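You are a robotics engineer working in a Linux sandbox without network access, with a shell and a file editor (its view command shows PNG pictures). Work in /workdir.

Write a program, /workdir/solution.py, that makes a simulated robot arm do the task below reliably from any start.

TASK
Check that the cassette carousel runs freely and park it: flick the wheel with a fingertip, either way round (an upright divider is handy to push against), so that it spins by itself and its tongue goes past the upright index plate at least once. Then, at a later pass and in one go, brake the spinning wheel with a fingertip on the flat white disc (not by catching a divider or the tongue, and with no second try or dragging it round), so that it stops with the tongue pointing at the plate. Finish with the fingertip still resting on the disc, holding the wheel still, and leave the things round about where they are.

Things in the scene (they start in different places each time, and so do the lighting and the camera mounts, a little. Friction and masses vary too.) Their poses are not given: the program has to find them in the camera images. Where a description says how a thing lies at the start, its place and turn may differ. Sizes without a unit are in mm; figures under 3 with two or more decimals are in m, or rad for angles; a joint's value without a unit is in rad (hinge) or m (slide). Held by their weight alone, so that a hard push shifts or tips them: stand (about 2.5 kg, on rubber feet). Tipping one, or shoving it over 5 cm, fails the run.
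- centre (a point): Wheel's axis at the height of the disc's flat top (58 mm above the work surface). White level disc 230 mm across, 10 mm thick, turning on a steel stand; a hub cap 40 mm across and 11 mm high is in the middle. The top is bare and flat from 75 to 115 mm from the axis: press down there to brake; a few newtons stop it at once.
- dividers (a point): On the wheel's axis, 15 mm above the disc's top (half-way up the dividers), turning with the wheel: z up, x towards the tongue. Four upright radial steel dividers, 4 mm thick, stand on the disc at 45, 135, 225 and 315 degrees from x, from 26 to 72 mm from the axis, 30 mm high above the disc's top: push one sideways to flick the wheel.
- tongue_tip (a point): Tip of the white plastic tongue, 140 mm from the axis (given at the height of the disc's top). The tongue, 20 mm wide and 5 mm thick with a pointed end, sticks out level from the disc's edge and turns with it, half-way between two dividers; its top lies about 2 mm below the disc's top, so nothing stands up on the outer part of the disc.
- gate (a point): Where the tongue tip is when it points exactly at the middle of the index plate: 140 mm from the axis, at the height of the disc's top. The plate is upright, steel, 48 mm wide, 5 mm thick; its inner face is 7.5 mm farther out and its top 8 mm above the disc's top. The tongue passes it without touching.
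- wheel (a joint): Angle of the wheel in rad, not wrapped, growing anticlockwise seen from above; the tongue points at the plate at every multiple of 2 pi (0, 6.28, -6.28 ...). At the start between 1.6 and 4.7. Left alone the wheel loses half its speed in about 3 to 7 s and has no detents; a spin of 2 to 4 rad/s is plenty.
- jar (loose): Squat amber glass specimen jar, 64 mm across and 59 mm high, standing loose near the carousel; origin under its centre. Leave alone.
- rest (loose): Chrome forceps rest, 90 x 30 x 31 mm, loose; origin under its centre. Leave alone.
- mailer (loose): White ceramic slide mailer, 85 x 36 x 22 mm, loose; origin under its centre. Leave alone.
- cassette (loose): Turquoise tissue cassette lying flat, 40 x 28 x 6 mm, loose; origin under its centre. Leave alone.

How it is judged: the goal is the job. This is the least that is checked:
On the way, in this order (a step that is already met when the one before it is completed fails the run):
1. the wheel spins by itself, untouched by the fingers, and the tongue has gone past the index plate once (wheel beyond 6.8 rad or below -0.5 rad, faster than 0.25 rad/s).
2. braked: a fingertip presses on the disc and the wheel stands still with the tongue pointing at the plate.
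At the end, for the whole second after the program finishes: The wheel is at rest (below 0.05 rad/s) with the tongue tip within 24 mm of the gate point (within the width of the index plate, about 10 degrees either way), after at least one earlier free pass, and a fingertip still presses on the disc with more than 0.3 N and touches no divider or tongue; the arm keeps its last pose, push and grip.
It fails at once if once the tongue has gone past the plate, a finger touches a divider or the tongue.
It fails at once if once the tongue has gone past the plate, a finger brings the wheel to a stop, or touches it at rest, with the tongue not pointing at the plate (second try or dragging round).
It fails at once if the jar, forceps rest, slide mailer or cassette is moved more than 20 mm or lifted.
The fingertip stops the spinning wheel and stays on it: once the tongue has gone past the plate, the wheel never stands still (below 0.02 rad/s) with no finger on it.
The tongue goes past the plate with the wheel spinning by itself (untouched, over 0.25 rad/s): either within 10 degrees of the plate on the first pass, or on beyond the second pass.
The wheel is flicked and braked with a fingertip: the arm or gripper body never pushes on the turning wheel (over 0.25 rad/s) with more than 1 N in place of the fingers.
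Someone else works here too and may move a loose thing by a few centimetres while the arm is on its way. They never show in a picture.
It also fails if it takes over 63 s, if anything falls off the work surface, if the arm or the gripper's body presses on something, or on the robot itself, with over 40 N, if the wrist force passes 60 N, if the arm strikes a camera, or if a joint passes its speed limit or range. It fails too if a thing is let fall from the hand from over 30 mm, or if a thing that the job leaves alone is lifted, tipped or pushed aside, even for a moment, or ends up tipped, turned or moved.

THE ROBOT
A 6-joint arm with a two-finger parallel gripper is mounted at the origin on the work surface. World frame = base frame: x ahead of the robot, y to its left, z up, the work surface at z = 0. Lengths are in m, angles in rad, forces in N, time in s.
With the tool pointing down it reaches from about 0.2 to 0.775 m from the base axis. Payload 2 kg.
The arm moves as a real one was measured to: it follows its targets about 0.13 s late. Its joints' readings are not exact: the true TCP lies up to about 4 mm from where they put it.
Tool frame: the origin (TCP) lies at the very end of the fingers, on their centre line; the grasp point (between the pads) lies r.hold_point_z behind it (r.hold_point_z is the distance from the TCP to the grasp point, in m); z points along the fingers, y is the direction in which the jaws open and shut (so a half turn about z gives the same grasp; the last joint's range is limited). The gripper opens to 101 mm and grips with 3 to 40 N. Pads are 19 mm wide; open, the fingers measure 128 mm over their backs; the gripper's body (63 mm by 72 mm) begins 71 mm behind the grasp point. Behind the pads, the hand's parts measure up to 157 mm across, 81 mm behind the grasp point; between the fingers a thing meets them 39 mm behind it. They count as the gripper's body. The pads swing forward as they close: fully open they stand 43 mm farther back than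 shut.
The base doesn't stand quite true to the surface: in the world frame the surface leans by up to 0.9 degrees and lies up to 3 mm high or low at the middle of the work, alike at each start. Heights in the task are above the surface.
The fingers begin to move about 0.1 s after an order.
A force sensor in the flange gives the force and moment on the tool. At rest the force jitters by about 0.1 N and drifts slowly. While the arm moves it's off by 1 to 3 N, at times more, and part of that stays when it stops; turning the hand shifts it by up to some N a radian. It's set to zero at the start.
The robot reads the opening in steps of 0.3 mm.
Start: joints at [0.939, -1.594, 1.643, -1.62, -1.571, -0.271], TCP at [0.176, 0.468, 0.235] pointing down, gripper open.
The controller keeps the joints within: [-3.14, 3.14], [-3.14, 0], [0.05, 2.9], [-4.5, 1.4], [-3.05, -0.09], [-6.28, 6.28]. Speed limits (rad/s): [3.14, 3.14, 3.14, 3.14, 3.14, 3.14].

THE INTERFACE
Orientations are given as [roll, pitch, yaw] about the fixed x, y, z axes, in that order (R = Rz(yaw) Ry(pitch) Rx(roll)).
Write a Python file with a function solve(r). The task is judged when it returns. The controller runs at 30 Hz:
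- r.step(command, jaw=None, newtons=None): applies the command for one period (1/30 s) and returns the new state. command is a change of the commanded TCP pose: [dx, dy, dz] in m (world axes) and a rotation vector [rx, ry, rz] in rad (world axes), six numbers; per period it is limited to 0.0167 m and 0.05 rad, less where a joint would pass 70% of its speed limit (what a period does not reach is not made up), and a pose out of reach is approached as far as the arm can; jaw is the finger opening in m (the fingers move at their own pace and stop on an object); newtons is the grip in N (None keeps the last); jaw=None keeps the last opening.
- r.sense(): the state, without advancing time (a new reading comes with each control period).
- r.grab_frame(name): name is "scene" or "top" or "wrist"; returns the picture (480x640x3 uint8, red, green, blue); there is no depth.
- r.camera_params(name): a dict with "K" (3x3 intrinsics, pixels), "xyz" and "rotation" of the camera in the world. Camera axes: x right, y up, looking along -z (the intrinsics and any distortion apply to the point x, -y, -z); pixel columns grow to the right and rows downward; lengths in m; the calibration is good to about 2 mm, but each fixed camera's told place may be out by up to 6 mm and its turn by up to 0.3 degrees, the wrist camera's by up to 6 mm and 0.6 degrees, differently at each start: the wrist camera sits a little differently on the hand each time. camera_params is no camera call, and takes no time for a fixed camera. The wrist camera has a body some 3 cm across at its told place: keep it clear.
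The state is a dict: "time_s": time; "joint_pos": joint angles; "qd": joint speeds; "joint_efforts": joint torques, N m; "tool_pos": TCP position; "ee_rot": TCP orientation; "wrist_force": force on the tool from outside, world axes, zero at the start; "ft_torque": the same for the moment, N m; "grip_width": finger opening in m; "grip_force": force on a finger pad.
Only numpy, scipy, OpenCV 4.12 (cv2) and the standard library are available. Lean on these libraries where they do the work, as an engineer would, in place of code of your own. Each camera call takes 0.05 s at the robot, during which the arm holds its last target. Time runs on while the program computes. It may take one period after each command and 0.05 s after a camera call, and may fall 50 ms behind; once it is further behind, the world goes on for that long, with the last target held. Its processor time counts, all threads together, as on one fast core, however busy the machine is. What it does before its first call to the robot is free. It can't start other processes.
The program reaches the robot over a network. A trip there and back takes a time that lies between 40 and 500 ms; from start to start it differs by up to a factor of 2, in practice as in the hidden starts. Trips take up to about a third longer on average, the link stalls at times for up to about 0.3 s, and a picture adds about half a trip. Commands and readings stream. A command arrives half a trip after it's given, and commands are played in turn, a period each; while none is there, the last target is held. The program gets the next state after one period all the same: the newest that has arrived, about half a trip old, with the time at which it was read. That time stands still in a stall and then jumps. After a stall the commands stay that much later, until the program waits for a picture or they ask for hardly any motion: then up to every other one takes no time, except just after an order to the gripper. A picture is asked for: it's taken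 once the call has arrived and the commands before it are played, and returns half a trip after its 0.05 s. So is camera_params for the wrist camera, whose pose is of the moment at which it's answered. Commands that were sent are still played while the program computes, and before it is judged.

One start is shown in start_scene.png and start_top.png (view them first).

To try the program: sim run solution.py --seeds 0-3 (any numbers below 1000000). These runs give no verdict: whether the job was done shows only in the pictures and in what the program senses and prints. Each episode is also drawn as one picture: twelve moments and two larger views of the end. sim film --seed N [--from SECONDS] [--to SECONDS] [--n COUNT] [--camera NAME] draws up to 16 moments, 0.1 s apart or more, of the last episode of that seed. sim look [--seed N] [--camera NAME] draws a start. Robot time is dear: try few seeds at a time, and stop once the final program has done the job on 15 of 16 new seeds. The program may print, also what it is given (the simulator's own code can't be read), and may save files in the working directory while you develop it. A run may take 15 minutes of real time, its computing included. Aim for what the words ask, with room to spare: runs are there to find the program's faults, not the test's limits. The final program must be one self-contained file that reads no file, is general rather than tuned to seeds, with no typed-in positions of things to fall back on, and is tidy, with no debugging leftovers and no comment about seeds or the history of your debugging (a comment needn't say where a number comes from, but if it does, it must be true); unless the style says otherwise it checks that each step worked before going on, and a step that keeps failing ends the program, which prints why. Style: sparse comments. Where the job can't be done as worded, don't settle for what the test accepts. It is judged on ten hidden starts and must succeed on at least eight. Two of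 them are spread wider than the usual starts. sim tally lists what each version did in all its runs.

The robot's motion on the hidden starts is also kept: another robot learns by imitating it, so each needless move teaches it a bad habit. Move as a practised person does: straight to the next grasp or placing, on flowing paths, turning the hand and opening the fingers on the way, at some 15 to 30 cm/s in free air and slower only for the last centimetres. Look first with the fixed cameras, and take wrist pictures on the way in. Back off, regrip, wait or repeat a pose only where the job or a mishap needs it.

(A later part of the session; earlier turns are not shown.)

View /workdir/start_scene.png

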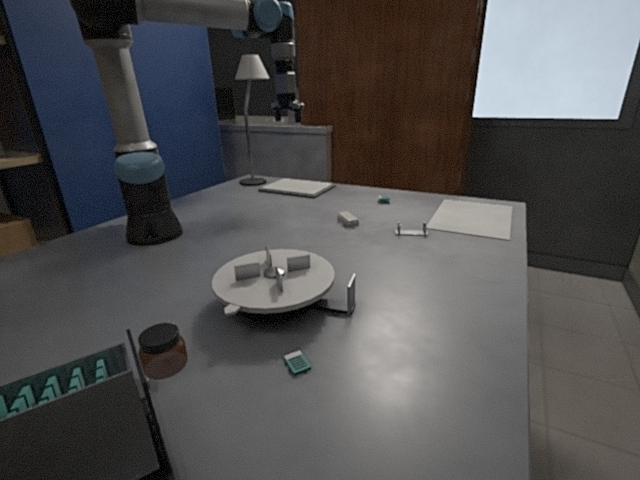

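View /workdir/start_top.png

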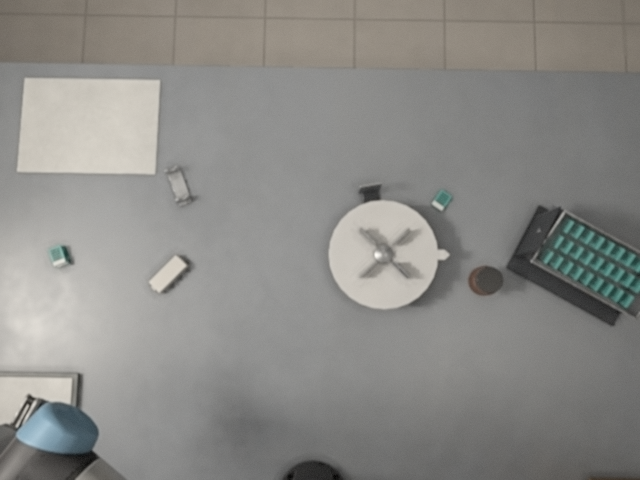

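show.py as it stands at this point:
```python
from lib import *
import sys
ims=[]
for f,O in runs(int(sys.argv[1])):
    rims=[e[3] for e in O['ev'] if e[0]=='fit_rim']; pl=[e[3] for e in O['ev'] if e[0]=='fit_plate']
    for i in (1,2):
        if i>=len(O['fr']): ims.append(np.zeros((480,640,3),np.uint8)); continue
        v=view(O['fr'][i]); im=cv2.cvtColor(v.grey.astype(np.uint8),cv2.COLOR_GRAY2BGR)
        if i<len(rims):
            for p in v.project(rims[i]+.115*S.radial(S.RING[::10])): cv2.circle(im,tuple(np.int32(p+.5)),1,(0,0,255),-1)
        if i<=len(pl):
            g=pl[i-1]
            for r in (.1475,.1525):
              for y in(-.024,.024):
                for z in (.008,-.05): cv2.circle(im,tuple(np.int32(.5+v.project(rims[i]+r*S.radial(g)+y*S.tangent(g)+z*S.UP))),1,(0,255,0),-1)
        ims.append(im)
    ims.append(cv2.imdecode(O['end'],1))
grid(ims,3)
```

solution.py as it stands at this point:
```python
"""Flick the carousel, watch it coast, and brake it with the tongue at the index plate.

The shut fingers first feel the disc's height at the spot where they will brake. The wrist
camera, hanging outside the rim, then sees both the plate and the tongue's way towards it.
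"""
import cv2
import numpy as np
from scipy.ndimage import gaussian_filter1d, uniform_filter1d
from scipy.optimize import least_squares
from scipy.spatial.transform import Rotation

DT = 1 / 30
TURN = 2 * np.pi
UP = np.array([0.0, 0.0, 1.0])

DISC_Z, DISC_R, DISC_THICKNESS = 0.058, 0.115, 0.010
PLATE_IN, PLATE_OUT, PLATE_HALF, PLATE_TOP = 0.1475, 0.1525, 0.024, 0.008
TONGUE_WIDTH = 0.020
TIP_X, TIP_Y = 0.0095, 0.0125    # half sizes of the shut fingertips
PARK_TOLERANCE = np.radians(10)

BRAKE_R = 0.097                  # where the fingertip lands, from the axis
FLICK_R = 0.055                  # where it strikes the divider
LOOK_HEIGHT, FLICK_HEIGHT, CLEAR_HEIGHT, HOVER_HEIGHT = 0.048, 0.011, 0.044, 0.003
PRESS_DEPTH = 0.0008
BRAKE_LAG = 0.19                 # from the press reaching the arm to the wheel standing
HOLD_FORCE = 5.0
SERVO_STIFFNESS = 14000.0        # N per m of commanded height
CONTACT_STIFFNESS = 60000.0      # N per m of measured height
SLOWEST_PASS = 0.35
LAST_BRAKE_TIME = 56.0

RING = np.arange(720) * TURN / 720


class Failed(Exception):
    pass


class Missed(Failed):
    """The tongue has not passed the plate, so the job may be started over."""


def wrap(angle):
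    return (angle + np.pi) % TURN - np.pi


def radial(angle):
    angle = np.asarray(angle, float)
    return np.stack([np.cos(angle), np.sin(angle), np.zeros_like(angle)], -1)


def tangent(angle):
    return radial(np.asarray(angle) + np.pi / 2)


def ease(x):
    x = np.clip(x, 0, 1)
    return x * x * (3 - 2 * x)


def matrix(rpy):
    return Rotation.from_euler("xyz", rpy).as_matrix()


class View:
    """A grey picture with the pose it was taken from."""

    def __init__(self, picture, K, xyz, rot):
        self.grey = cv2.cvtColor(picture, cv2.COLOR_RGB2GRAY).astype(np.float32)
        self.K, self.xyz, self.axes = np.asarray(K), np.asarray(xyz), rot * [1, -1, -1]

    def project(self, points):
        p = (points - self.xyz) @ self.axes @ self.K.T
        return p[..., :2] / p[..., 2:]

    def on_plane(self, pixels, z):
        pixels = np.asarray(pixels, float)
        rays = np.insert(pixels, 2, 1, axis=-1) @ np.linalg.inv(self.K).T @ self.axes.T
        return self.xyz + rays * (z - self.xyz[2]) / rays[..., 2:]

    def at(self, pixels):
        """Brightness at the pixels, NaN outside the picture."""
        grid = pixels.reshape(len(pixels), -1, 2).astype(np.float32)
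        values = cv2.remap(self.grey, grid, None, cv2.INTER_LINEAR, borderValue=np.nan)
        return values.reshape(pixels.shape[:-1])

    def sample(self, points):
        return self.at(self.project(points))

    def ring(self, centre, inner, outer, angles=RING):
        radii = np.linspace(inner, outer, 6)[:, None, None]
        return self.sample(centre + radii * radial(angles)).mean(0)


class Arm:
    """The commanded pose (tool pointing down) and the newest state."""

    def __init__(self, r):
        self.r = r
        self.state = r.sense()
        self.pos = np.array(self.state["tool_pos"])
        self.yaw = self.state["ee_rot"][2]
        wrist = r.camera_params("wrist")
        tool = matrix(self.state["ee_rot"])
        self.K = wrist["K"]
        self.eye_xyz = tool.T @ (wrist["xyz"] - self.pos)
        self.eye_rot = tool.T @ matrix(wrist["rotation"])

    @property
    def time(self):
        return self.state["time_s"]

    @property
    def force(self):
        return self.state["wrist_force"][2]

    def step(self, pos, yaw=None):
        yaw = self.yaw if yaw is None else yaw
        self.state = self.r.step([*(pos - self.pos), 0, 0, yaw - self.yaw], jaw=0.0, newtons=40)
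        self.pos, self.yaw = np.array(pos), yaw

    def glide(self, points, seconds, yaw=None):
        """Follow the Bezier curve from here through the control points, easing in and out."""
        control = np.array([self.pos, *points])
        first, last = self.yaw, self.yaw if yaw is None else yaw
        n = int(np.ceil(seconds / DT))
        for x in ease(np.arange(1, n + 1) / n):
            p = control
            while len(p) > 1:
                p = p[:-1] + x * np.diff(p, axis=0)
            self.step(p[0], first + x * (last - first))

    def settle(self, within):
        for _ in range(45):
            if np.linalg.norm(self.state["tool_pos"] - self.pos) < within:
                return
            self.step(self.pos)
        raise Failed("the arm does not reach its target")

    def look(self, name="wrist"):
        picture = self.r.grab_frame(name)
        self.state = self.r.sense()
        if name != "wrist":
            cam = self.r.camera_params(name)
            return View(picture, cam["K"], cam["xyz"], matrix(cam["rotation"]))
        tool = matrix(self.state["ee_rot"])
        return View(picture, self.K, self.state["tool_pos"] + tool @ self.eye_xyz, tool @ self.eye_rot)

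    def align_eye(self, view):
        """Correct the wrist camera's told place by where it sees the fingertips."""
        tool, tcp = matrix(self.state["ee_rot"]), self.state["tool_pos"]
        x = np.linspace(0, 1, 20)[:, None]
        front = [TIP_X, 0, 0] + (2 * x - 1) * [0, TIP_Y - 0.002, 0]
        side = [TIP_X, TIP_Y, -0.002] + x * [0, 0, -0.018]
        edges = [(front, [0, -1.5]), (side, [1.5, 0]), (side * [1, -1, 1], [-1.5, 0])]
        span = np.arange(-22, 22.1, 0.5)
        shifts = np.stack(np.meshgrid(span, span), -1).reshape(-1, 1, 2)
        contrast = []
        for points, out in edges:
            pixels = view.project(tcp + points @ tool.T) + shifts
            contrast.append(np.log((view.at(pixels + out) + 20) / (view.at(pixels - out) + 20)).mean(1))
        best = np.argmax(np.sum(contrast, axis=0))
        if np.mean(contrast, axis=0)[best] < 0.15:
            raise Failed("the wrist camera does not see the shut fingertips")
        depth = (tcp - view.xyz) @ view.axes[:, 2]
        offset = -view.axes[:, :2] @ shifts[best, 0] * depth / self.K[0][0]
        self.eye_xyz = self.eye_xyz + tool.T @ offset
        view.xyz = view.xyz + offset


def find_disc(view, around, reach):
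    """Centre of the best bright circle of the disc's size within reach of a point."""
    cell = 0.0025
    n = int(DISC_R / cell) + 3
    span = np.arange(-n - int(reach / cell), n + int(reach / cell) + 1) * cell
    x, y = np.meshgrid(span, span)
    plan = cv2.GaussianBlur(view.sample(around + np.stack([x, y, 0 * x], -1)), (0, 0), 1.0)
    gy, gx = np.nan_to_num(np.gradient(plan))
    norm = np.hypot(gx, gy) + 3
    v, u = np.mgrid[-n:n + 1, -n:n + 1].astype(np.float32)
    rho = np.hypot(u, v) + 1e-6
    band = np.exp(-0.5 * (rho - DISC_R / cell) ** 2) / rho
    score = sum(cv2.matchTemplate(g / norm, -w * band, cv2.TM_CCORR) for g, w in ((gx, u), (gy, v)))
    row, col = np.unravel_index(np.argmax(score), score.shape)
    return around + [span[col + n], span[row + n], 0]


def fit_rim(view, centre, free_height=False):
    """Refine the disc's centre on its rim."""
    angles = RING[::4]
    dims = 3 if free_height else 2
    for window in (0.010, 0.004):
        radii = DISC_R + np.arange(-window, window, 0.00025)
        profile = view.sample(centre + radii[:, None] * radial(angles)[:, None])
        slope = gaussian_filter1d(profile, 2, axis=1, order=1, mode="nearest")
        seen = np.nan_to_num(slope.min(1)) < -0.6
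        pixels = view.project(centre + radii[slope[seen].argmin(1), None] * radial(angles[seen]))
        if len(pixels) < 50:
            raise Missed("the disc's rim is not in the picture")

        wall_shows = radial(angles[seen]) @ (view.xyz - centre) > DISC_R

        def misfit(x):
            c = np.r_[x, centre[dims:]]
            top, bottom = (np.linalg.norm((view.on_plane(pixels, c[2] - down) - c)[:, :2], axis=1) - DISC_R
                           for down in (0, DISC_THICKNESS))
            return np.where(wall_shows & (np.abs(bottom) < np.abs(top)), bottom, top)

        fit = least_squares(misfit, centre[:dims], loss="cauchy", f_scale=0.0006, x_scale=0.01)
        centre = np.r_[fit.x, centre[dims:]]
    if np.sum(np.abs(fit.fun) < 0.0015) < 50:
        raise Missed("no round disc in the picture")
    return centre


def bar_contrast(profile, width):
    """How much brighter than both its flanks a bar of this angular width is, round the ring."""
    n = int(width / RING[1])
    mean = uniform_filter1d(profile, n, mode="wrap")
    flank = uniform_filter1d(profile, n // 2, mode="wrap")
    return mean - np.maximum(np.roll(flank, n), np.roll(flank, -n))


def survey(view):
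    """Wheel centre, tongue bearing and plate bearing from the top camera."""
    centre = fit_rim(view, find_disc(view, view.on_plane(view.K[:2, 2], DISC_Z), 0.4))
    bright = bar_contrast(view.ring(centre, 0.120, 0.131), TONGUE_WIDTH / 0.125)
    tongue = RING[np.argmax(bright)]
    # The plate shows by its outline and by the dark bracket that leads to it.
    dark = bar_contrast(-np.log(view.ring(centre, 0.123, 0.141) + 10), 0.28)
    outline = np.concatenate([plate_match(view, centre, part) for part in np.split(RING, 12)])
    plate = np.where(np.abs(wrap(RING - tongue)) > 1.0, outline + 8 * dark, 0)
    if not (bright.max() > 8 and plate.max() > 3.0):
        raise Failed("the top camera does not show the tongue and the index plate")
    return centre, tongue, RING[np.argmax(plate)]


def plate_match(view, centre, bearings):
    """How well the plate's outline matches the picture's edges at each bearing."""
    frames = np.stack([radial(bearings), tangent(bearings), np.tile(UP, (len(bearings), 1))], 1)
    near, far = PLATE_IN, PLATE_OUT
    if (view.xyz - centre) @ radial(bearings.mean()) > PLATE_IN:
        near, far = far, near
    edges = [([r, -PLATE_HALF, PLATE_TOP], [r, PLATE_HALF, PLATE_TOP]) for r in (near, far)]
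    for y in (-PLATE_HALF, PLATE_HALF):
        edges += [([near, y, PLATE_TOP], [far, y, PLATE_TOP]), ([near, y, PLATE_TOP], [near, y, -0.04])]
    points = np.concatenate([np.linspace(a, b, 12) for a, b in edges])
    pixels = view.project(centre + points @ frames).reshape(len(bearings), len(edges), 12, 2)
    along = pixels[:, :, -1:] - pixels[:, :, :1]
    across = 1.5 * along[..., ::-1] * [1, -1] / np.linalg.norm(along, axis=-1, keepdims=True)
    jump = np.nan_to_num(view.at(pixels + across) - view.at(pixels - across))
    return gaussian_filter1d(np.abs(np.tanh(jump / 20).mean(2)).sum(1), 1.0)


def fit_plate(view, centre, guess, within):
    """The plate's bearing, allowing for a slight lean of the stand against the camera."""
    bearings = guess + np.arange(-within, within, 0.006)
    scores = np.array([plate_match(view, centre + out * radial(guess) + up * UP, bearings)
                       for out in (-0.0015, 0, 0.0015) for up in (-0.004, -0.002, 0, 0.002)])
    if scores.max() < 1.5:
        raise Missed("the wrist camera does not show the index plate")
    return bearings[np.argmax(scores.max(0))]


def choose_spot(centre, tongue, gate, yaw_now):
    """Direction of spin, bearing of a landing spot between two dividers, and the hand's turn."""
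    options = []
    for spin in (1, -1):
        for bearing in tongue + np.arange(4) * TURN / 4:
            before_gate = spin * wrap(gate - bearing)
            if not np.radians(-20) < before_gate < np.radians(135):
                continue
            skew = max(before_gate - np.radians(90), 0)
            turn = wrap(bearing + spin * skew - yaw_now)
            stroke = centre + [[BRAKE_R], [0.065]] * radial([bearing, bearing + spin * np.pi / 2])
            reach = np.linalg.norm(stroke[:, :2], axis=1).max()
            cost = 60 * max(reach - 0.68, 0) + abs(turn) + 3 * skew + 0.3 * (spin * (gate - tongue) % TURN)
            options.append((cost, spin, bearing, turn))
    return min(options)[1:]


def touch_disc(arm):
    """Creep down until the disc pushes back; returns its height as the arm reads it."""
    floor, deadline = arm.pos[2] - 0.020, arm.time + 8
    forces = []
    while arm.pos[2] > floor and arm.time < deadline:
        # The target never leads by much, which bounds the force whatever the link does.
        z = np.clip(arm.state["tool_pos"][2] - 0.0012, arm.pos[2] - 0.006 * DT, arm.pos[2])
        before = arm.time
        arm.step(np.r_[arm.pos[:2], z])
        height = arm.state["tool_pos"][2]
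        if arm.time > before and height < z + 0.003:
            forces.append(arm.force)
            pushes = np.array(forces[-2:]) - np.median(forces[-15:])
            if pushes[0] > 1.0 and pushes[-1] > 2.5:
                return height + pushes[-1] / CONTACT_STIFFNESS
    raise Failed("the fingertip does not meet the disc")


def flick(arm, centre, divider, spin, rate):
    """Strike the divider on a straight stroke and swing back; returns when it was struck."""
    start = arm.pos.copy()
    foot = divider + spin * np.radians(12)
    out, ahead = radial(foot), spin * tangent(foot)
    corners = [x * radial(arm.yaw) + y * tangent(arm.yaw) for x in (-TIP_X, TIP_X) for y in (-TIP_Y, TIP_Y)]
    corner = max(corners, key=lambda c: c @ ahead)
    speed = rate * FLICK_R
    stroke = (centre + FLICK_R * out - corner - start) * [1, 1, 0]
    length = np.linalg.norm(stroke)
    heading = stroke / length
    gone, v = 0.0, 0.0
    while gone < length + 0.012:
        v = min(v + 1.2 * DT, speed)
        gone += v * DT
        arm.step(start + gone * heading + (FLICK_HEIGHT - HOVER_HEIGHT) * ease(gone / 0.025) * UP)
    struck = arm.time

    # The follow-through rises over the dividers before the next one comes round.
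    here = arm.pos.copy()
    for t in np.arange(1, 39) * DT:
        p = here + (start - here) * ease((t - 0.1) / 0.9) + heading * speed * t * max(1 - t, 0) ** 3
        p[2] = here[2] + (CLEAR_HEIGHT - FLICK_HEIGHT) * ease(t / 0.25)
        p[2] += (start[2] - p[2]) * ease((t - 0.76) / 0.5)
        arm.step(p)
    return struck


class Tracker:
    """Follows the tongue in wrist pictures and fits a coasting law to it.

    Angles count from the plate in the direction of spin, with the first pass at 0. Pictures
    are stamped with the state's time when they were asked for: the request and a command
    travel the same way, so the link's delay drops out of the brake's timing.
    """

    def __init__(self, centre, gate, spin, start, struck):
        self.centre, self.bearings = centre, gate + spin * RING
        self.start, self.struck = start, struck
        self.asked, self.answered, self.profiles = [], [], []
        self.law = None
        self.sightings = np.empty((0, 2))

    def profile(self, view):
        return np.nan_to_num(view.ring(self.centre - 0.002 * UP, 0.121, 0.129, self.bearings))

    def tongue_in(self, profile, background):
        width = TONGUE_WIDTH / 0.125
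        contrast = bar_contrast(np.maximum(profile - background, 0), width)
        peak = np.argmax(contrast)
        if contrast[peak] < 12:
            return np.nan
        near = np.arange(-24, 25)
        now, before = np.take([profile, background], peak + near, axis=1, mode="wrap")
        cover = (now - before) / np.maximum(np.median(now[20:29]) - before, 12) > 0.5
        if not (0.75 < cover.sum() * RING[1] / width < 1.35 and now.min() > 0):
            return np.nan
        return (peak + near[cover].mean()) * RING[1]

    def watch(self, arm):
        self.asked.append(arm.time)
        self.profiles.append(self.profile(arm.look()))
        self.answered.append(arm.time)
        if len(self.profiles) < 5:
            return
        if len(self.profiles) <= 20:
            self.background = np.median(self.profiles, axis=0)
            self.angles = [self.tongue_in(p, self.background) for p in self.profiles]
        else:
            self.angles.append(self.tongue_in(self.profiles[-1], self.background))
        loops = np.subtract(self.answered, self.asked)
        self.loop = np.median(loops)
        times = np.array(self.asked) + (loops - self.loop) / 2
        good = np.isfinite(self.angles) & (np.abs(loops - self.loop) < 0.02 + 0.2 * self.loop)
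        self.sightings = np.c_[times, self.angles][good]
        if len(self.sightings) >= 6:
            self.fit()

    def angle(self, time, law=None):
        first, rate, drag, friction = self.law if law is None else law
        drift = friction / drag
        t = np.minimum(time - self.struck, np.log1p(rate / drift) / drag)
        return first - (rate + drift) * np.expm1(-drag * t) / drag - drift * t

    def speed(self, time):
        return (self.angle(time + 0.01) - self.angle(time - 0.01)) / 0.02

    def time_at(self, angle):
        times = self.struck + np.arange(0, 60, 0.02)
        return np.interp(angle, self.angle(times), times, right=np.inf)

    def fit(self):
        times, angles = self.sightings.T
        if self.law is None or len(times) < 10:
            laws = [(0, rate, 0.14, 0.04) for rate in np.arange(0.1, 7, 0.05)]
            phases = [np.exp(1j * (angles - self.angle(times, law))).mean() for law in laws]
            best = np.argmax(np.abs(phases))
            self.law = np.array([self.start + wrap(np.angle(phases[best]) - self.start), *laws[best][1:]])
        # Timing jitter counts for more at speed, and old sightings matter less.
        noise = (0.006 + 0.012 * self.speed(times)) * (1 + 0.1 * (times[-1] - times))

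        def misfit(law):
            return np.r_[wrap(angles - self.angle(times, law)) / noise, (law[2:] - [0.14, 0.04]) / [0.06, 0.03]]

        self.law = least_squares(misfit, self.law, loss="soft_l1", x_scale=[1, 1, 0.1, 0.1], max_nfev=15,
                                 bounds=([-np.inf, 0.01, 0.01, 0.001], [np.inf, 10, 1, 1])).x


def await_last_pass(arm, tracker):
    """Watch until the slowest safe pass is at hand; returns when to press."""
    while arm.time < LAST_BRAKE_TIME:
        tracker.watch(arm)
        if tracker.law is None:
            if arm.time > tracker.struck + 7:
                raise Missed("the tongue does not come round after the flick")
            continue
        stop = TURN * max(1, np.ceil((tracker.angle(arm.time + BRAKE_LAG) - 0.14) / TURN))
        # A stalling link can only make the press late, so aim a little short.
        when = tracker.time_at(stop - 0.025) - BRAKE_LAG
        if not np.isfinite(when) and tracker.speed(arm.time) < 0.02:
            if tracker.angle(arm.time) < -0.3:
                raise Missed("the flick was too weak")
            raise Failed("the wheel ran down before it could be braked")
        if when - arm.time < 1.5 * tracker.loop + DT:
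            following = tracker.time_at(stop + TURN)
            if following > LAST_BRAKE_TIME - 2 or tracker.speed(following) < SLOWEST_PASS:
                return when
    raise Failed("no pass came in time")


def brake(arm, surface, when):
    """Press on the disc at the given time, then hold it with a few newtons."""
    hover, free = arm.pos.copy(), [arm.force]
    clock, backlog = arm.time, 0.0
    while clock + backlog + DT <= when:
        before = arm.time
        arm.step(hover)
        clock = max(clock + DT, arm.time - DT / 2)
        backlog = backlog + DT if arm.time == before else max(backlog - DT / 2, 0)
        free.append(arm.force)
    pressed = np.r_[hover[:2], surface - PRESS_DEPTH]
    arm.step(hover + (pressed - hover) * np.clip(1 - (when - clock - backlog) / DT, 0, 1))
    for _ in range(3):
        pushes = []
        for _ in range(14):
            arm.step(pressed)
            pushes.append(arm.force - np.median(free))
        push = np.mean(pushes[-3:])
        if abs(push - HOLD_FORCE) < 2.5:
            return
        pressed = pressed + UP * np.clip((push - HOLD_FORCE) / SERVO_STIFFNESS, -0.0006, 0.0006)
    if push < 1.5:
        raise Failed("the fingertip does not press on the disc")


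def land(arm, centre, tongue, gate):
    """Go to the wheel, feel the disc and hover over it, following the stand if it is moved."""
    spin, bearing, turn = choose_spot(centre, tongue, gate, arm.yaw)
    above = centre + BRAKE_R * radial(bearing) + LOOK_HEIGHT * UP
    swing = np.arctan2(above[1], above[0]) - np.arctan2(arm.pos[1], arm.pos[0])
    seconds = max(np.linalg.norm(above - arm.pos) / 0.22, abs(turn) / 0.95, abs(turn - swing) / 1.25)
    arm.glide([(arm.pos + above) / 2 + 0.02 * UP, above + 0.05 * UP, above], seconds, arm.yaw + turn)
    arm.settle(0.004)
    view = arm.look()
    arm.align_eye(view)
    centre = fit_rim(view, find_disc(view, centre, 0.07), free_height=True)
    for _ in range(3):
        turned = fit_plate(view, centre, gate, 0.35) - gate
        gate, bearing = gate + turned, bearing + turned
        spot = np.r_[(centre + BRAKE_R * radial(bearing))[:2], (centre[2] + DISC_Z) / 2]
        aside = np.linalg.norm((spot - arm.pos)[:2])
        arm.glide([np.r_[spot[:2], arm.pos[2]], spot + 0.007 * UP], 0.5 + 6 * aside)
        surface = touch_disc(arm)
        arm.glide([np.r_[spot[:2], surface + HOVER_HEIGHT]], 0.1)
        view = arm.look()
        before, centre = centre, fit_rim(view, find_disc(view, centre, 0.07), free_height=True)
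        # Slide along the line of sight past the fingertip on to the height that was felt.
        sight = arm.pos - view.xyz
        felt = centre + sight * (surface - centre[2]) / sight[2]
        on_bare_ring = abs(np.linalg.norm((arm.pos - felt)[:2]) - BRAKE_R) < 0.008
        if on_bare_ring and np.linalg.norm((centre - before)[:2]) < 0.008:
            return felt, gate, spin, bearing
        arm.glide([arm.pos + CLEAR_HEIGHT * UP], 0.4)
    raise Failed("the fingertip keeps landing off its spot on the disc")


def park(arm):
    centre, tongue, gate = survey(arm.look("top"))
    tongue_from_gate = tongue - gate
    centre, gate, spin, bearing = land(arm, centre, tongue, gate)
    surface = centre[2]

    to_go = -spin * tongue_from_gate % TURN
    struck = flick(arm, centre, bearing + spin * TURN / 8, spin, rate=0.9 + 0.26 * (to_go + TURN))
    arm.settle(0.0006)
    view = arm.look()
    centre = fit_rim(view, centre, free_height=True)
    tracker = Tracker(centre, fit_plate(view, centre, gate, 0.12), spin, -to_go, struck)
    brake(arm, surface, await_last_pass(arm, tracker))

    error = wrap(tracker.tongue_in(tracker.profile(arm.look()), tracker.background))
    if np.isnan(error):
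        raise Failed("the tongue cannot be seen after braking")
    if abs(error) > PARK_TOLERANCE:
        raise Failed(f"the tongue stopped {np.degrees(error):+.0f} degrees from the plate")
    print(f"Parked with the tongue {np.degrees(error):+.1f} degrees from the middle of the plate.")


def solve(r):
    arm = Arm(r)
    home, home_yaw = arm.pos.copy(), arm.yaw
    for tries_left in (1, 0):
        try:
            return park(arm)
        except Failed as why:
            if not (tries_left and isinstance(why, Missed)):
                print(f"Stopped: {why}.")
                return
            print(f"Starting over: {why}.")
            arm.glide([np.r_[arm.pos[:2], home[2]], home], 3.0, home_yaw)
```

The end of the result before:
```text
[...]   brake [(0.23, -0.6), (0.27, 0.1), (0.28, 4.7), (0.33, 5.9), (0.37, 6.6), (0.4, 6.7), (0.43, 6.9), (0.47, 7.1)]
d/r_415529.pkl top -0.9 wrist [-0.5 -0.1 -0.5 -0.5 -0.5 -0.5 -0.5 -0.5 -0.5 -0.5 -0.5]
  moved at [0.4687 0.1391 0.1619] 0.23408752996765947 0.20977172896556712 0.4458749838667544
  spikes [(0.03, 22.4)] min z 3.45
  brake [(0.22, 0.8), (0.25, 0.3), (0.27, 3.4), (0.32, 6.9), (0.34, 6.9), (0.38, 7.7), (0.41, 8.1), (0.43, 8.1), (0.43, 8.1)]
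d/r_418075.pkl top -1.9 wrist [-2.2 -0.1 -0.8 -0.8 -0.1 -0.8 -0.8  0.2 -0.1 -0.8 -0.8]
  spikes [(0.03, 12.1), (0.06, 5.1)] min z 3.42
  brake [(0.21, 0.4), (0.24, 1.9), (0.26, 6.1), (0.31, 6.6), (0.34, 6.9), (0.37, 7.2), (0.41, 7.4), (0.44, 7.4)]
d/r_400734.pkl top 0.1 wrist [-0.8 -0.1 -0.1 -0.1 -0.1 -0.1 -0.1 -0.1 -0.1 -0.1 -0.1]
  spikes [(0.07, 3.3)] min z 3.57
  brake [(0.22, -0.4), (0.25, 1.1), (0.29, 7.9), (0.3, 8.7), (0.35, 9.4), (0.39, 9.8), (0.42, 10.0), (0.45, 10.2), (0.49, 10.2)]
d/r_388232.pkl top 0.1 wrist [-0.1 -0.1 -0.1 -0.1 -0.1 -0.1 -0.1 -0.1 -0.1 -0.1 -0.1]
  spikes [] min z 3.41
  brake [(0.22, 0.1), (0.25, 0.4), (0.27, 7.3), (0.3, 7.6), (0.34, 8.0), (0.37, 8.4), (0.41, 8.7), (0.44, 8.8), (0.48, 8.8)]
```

```bash
cd /workdir; python3 - <<'E'
s=open('solution.py').read()
def rep(a,b):
    global s
    assert s.count(a)==1,a
    s=s.replace(a,b)
rep("if len(self.sightings) >= 6:","if len(self.sightings) >= 3:")
rep("""            return np.r_[wrap(angles - self.angle(times, law)) / noise, (law[2:] - [0.14, 0.04]) / [0.06, 0.03]]
""","""            prior = (law[[0, 2, 3]] - [self.start, *USUAL_LOSSES]) / [0.15, 0.06, 0.025]
            return np.r_[wrap(angles - self.angle(times, law)) / noise, prior]
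""")
rep("(0, rate, 0.14, 0.04)","(0, rate, *USUAL_LOSSES)")
rep("SLOWEST_PASS = 0.35\n","USUAL_LOSSES = (0.14, 0.04)      # the wheel's viscous drag (1/s) and dry friction (rad/s^2)\nSLOWEST_PASS = 0.38              # rad/s\n")
rep("np.radians(-20) <","np.radians(-10) <")
rep("rate=0.9 + 0.26 *","rate=0.8 + 0.25 *")
rep('''returns its height as the arm reads it."""''','''returns its height as the arm reads it, or None."""''')
rep('''    raise Failed("the fingertip does not meet the disc")\n''','''    return None\n''')
rep('''        arm.glide([np.r_[spot[:2], surface + HOVER_HEIGHT]], 0.1)
        view = arm.look()
        before, centre = centre, fit_rim(view, find_disc(view, centre, 0.07), free_height=True)
        # Slide along the line of sight past the fingertip on to the height that was felt.
        sight = arm.pos - view.xyz
        felt = centre + sight * (surface - centre[2]) / sight[2]
        on_bare_ring = abs(np.linalg.norm((arm.pos - felt)[:2]) - BRAKE_R) < 0.008
        if on_bare_ring and np.linalg.norm((centre - before)[:2]) < 0.008:
            return felt, gate, spin, bearing
        arm.glide([arm.pos + CLEAR_HEIGHT * UP], 0.4)
''','''        if surface is not None:
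            arm.glide([np.r_[spot[:2], surface + HOVER_HEIGHT]], 0.1)
        view = arm.look()
        centre = locate(view, centre)
        if surface is not None and abs(surface - centre[2]) < 0.012:
            # Slide along the line of sight past the fingertip on to the height that was felt.
            sight = arm.pos - view.xyz
            felt = centre + sight * (surface - centre[2]) / sight[2]
            aside = (arm.pos - felt)[:2]
            if abs(np.linalg.norm(aside) - BRAKE_R) < 0.008 and abs(aside @ tangent(bearing)[:2]) < 0.015:
                return felt, gate, spin, bearing
        arm.glide([np.r_[spot[:2], above[2]]], 0.5)
''')
rep("    centre = fit_rim(view, find_disc(view, centre, 0.07), free_height=True)\n","    centre = locate(view, centre)\n")
rep("def bar_contrast",'''def locate(view, last_seen):
    """The disc's centre from the wrist camera, allowing for the stand having been moved."""
    return fit_rim(view, find_disc(view, last_seen, 0.07), free_height=True)


def bar_contrast''')
open('solution.py','w').write(s)
E
cat > mc.py <<'E'
import numpy as np, solution as S, sys
from multiprocessing import Pool
def one(seed):
    g=np.random.default_rng(seed); c=g.uniform(.01,.07); half=g.uniform(2.7,7.5)
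    k=max(np.log(2)/half-c/2.2,.04); togo=g.uniform(1.6,4.7); w0=(.8+.25*(togo+6.283))*g.uniform(1.0,1.17)
    D=np.radians(g.uniform(-10,95)); h=g.uniform(.025,.05); t0=g.normal(0,.03)
    def th(t):
        t=min(t-t0,np.log1p(w0*k/c)/k); return -togo+(w0+c/k)*(1-np.exp(-k*t))/k-c/k*t
    vis=lambda a:abs(S.wrap(a+D))<np.radians(110)
    class A:
        time=1.75
        def look(s):
            st=g.uniform(.05,.3) if g.random()<.03 else 0
            a=th(s.time+g.normal(0,.012)+st*(g.random()<.5)); s.time+=.05+3*h+g.normal(0,.012)+st
            return 120+80*((abs(S.wrap(S.RING-a))<.08)&vis(S.RING))+g.normal(0,1,720)
    T=S.Tracker(None,0,1,-togo+g.normal(0,.05),0.); T.profile=lambda v:v; a=A()
    try: w=S.await_last_pass(a,T)
    except S.Failed as e: return (np.nan,0,0,str(e),half,w0,th(99))
    t=max(w,a.time)+S.BRAKE_LAG
    return (np.degrees(S.wrap(th(t))),(th(t+.01)-th(t))/.01,t,round(th(t)/6.283),half,w0,th(99))
if __name__=='__main__':
    R=Pool(4).map(one,range(600)); e=np.array([r[:3] for r in R])
    print(np.nanpercentile(e,[0,1,10,50,90,99,100],axis=0).round(2))
    for i,r in enumerate(R):
        if not abs(r[0])<7 or r[3]==0 or r[1]<.27: print(i,r)
E
OMP_NUM_THREADS=1 python3 mc.py
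cat > stall.py <<'E'
exec(open('/workdir/dev.py').read())
import os
def patch(delay):
    fl=S['flick']
    def flick(arm,centre,*a,**k):
        st=arm.step; done=[False]; out=S['radial'](a[0]); ah=a[1]*S['tangent'](a[0])
        def step(p,yaw=None):
            st(p,yaw)
            if not done[0] and (p-centre)@ah>-0.015+delay:
                done[0]=True
                for _ in range(8): st(p,yaw)
        arm.step=step; x=fl(arm,centre,*a,**k); del arm.step; return x
    S['flick']=flick
patch(float(open('/workdir/delay.txt').read()))
E
for d in -0.002 0.008 0.02; do echo $d > delay.txt; sim run stall.py --seeds 11 | grep -E "seed|peaks|flick|law|pass |Park|Stop|Start|Error"; done
```

```text
[[-7.1   0.    0.  ]
 [-4.22  0.27  3.49]
 [-2.51  0.54  4.12]
 [-1.46  0.98  8.8 ]
 [-0.24  1.43 14.52]
 [ 5.54  1.82 18.22]
 [ 9.18  1.94 21.97]]
82 (np.float64(-1.657939763060478), np.float64(0.2325983368095308), np.float64(18.214550052763503), 4, 6.802982154847188, 3.4292431529084597, np.float64(25.440817538741335))
86 (np.float64(7.324126511338369), np.float64(1.5262136318875186), 4.188793113989265, 1, 3.5417003689531357, 3.4535212133841133, np.float64(12.24208836281643))
104 (nan, 0, 0, 'the wheel ran down before it could be braked', 6.022311113411266, 3.000861734135121, np.float64(18.779350633132772))
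110 (np.float64(-1.3031167387674616), np.float64(0.258468207972129), np.float64(14.966426781294793), 3, 5.159701349923501, 3.6066630526418275, np.float64(19.229034344173364))
145 (np.float64(9.182180381526829), np.float64(1.7310444338597186), 4.211829072498785, 1, 3.989284448392745, 3.567924676308802, np.float64(14.01607220674623))
197 (np.float64(-1.88535922766332), np.float64(0.2655165913999724), np.float64(18.16915014251484), 4, 6.470052473808975, 3.7196560060592447, np.float64(25.545015077682724))
201 (np.float64(-0.5449041010878175), np.float64(0.22556885756621625), 15.093784902093377, 3, 5.275839973763301, 3.46613778815499, np.float64(19.143654474359202))
278 (np.float64(-7.096368272150503), np.float64(1.496517423060073), np.float64(3.7183948966588116), 1, 3.327480262258252, 3.287698111154622, np.float64(11.461531951155642))
280 (np.float64(-1.4353525154337248), np.float64(0.14849782876886763), np.float64(18.967073399239077), 4, 6.194945074034072, 3.8076692391714264, np.float64(25.250365272470173))
584 (np.float64(-1.7978244202265241), np.float64(0.2628908042613176), np.float64(15.058439873325142), 3, 5.350794399218607, 3.502914626846244, np.float64(19.232916236293576))
seed 11: ran (18.67 s)
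  peaks (forces smoothed over 0.04 s; joint_speed as a share of its limit): {'wrist_N': 10.57, 'joint_speed': 0.31}
    8.35 flick (0.062) 7.0917 {'rate': np.float64(2.8878501176982168)}
    15.56 await_last_pass (0.366) 15.729303750808338 
    Parked with the tongue -1.5 degrees from the middle of the plate.
    law [-2.0013  3.1297  0.1479  0.0334] start -2.07 n 26 44 res 0.007 0.014 loop 0.15
    pass 2.0 speed 0.68
seed 11 drawn, picture: /workdir/pics/film_15_11.png
seed 11: ran (14.01 s)
  peaks (forces smoothed over 0.04 s; joint_speed as a share of its limit): {'wrist_N': 10.57, 'joint_speed': 0.31}
    8.35 flick (0.062) 7.0917 {'rate': np.float64(2.8878501176982168)}
    10.88 await_last_pass (0.114) 11.0721888704029 
    Parked with the tongue +1.0 degrees from the middle of the plate.
    law [-2.0469  3.0887  0.2089  0.0443] start -2.07 n 8 14 res 0.005 0.009 loop 0.15
    pass 1.0 speed 1.17
seed 11 drawn, picture: /workdir/pics/film_16_11.png
seed 11: ran (16.19 s)
  peaks (forces smoothed over 0.04 s; joint_speed as a share of its limit): {'wrist_N': 10.57, 'joint_speed': 0.31}
    8.35 flick (0.047) 7.0917 {'rate': np.float64(2.8878501176982168)}
    Stopped: the wheel ran down before it could be braked.
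    law [-0.5588  0.6435  0.1531  0.0446] start -2.07 n 36 37 res 0.002 0.006 loop 0.15
seed 11 drawn, picture: /workdir/pics/film_17_11.png
```

```bash
cd /workdir; python3 - <<'E'
s=open('solution.py').read()
def rep(a,b):
    global s
    assert s.count(a)==1,a
    s=s.replace(a,b)
rep("0.048, 0.011, 0.044, 0.003","0.048, 0.019, 0.044, 0.003")
rep("gone < length + 0.012","gone < length + 0.005")
rep("ease(gone / 0.025)","ease(gone / length)")
rep("ease(t / 0.25)","ease(t / 0.2)")
rep("SLOWEST_PASS = 0.38              # rad/s\n","EASY_PASS, SLOWEST_PASS = 1.15, 0.38    # rad/s\n")
rep("""            if following > LAST_BRAKE_TIME - 2 or tracker.speed(following) < SLOWEST_PASS:
""","""            last_chance = following > LAST_BRAKE_TIME - 2 or tracker.speed(following) < SLOWEST_PASS
            if last_chance or tracker.speed(when) < EASY_PASS:
""")
rep("def await_last_pass","def await_pass"); rep("await_last_pass(arm, tracker))","await_pass(arm, tracker))")
rep("Watch until the slowest safe pass is at hand","Watch until a later pass is at hand that is slow or is the last")
open('solution.py','w').write(s)
E
sed -i 's/await_last_pass/await_pass/g' dev.py mc.py t3.py
OMP_NUM_THREADS=1 python3 mc.py
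for d in 0.02; do echo $d > delay.txt; sim run stall.py --seeds 11 | grep -E "seed|peaks|flick|law|pass |Park|Stop|Start|Error"; done
sim run dev.py --seeds 20-23 | grep -vE "fit_rim|drawn|brake"; python3 show.py 4
```

View /workdir/m.png

```text
[[-7.1   0.    0.  ]
 [-4.22  0.27  3.49]
 [-2.51  0.54  4.12]
 [-1.46  0.98  8.8 ]
 [-0.24  1.43 14.49]
 [ 5.54  1.82 18.17]
 [ 9.18  1.94 19.6 ]]
82 (np.float64(-1.657939763060478), np.float64(0.2325983368095308), np.float64(18.214550052763503), 4, 6.802982154847188, 3.4292431529084597, np.float64(25.440817538741335))
86 (np.float64(7.324126511338369), np.float64(1.5262136318875186), 4.188793113989265, 1, 3.5417003689531357, 3.4535212133841133, np.float64(12.24208836281643))
104 (nan, 0, 0, 'the wheel ran down before it could be braked', 6.022311113411266, 3.000861734135121, np.float64(18.779350633132772))
110 (np.float64(-1.3031167387674616), np.float64(0.258468207972129), np.float64(14.966426781294793), 3, 5.159701349923501, 3.6066630526418275, np.float64(19.229034344173364))
145 (np.float64(9.182180381526829), np.float64(1.7310444338597186), 4.211829072498785, 1, 3.989284448392745, 3.567924676308802, np.float64(14.01607220674623))
197 (np.float64(-1.88535922766332), np.float64(0.2655165913999724), np.float64(18.16915014251484), 4, 6.470052473808975, 3.7196560060592447, np.float64(25.545015077682724))
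201 (np.float64(-0.5449041010878175), np.float64(0.22556885756621625), 15.093784902093377, 3, 5.275839973763301, 3.46613778815499, np.float64(19.143654474359202))
278 (np.float64(-7.096368272150503), np.float64(1.496517423060073), np.float64(3.7183948966588116), 1, 3.327480262258252, 3.287698111154622, np.float64(11.461531951155642))
280 (np.float64(-1.4353525154337248), np.float64(0.14849782876886763), np.float64(18.967073399239077), 4, 6.194945074034072, 3.8076692391714264, np.float64(25.250365272470173))
584 (np.float64(-1.7978244202265241), np.float64(0.2628908042613176), np.float64(15.058439873325142), 3, 5.350794399218607, 3.502914626846244, np.float64(19.232916236293576))
seed 11: ran (17.87 s)
  peaks (forces smoothed over 0.04 s; joint_speed as a share of its limit): {'wrist_N': 10.57, 'joint_speed': 0.31}
    8.28 flick (0.047) 6.7583 {'rate': np.float64(2.8878501176982168)}
    14.81 await_pass (0.292) 14.931132014884346 
    Parked with the tongue -1.5 degrees from the middle of the plate.
    law [-2.1455  3.1846  0.1372  0.0468] start -2.07 n 24 40 res 0.01 0.019 loop 0.15
    pass 2.0 speed 0.78
seed 11 drawn, picture: /workdir/pics/film_18_11.png
seed 20: ran (13.23 s, 0.05 s of it while the program computed)
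  peaks (forces smoothed over 0.04 s; joint_speed as a share of its limit): {'wrist_N': 7.67, 'joint_speed': 0.28}; upsets: ['stand was moved 26 mm at 2.1 s']
  printed:
    0.21 survey (0.048) (array([ 0.5585, -0.1092,  0.058 ]), np.float64(2.356194490192345), np.float64(5.768313177841259)) 
    0.21 choose_spot (0.001) (-1, np.float64(7.0685834705770345), np.float64(-0.42459783660158124)) 
    3.77 fit_plate (0.010) 5.742313177841259 
    6.28 touch_disc (0.045) 0.05991547646779596 
    8.32 flick (0.038) 7.0583 {'rate': np.float64(3.0885629816775646)}
    8.77 fit_plate (0.005) 5.7483131778412595 
    10.57 await_pass (0.076) 10.738911308812032 
    Parked with the tongue -2.7 degrees from the middle of the plate.
    law [-2.8792  3.2564  0.1601  0.0419] start -2.87 n 7 11 res 0.021 0.038 loop 0.167
    pass 1.0 speed 1.63
    endF [-0.2 -1.1  7.9]
    id 413614
seed 21: ran (13.89 s)
  peaks (forces smoothed over 0.04 s; joint_speed as a share of its limit): {'wrist_N': 10.13, 'joint_speed': 0.28}
  printed:
    0.19 survey (0.045) (array([ 0.5759, -0.0547,  0.058 ]), np.float64(2.9146998508305306), np.float64(5.6286868376817125)) 
    0.19 choose_spot (0.001) (-1, np.float64(6.056292504420323), np.float64(-1.4368888027582933)) 
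    3.95 fit_plate (0.009) 5.638686837681713 
    6.45 touch_disc (0.048) 0.05894394241777785 
    8.44 flick (0.039) 7.1917 {'rate': np.float64(3.2630959068769974)}
    8.96 fit_plate (0.004) 5.644686837681713 
    10.68 await_pass (0.072) 10.929693858962855 
    Parked with the tongue +1.2 degrees from the middle of the plate.
    law [-3.5537  3.5852  0.1813  0.0425] start -3.57 n 4 11 res 0.004 0.005 loop 0.158
    pass 1.0 speed 1.64
    endF [-2.5 -0.   6.6]
    id 412962
seed 22: ran (16.28 s)
  peaks (forces smoothed over 0.04 s; joint_speed as a share of its limit): {'wrist_N': 7.32, 'joint_speed': 0.35}
  printed:
    0.16 survey (0.043) (array([ 0.5769, -0.0232,  0.058 ]), np.float64(3.2637657012293966), np.float64(0.24434609527920614)) 
    0.16 choose_spot (0.001) (-1, np.float64(7.976154681614086), np.float64(0.4829733744354705)) 
    2.90 fit_plate (0.009) 0.24834609527920648 
    4.24 touch_disc (0.020) 0.06127317657320992 
    6.06 flick (0.040) 4.6917 {'rate': np.float64(3.125651228282444)}
    6.88 fit_plate (0.005) 0.24234609527920659 
    13.71 await_pass (0.406) 13.854076777437928 
    Parked with the tongue -2.0 degrees from the middle of the plate.
    law [-4.4244  3.3813  0.1245  0.0557] start -3.02 n 34 50 res 0.032 0.109 loop 0.133
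    pass 2.0 speed 0.75
    endF [-0.2  0.3  7.6]
    id 385534
seed 23: ran (18.07 s, 0.05 s of it while the program computed)
  peaks (forces smoothed over 0.04 s; joint_speed as a share of its limit): {'wrist_N': 8.42, 'joint_speed': 0.28}; upsets: ['stand was moved 27 mm at 2.0 s']
  printed:
    0.23 survey (0.048) (array([ 0.5812, -0.0495,  0.058 ]), np.float64(2.548180707911721), np.float64(5.183627878423159)) 
    0.28 choose_spot (0.001) (-1, np.float64(5.689773361501514), np.float64(-1.8034079456771028)) 
    3.95 fit_plate (0.009) 5.205627878423159 
    6.98 touch_disc (0.060) 0.058910944449367876 
    9.19 flick (0.041) 7.9167 {'rate': np.float64(3.2827308609619337)}
    9.69 fit_plate (0.005) 5.253627878423159 
    14.74 await_pass (0.237) 15.014875442071792 
    Parked with the tongue -0.3 degrees from the middle of the plate.
    law [-3.6994  3.4609  0.1155  0.0396] start -3.65 n 14 27 res 0.022 0.051 loop 0.183
    pass 2.0 speed 1.29
    endF [-6.3 -2.9  6.4]
    id 404034
4 run
```

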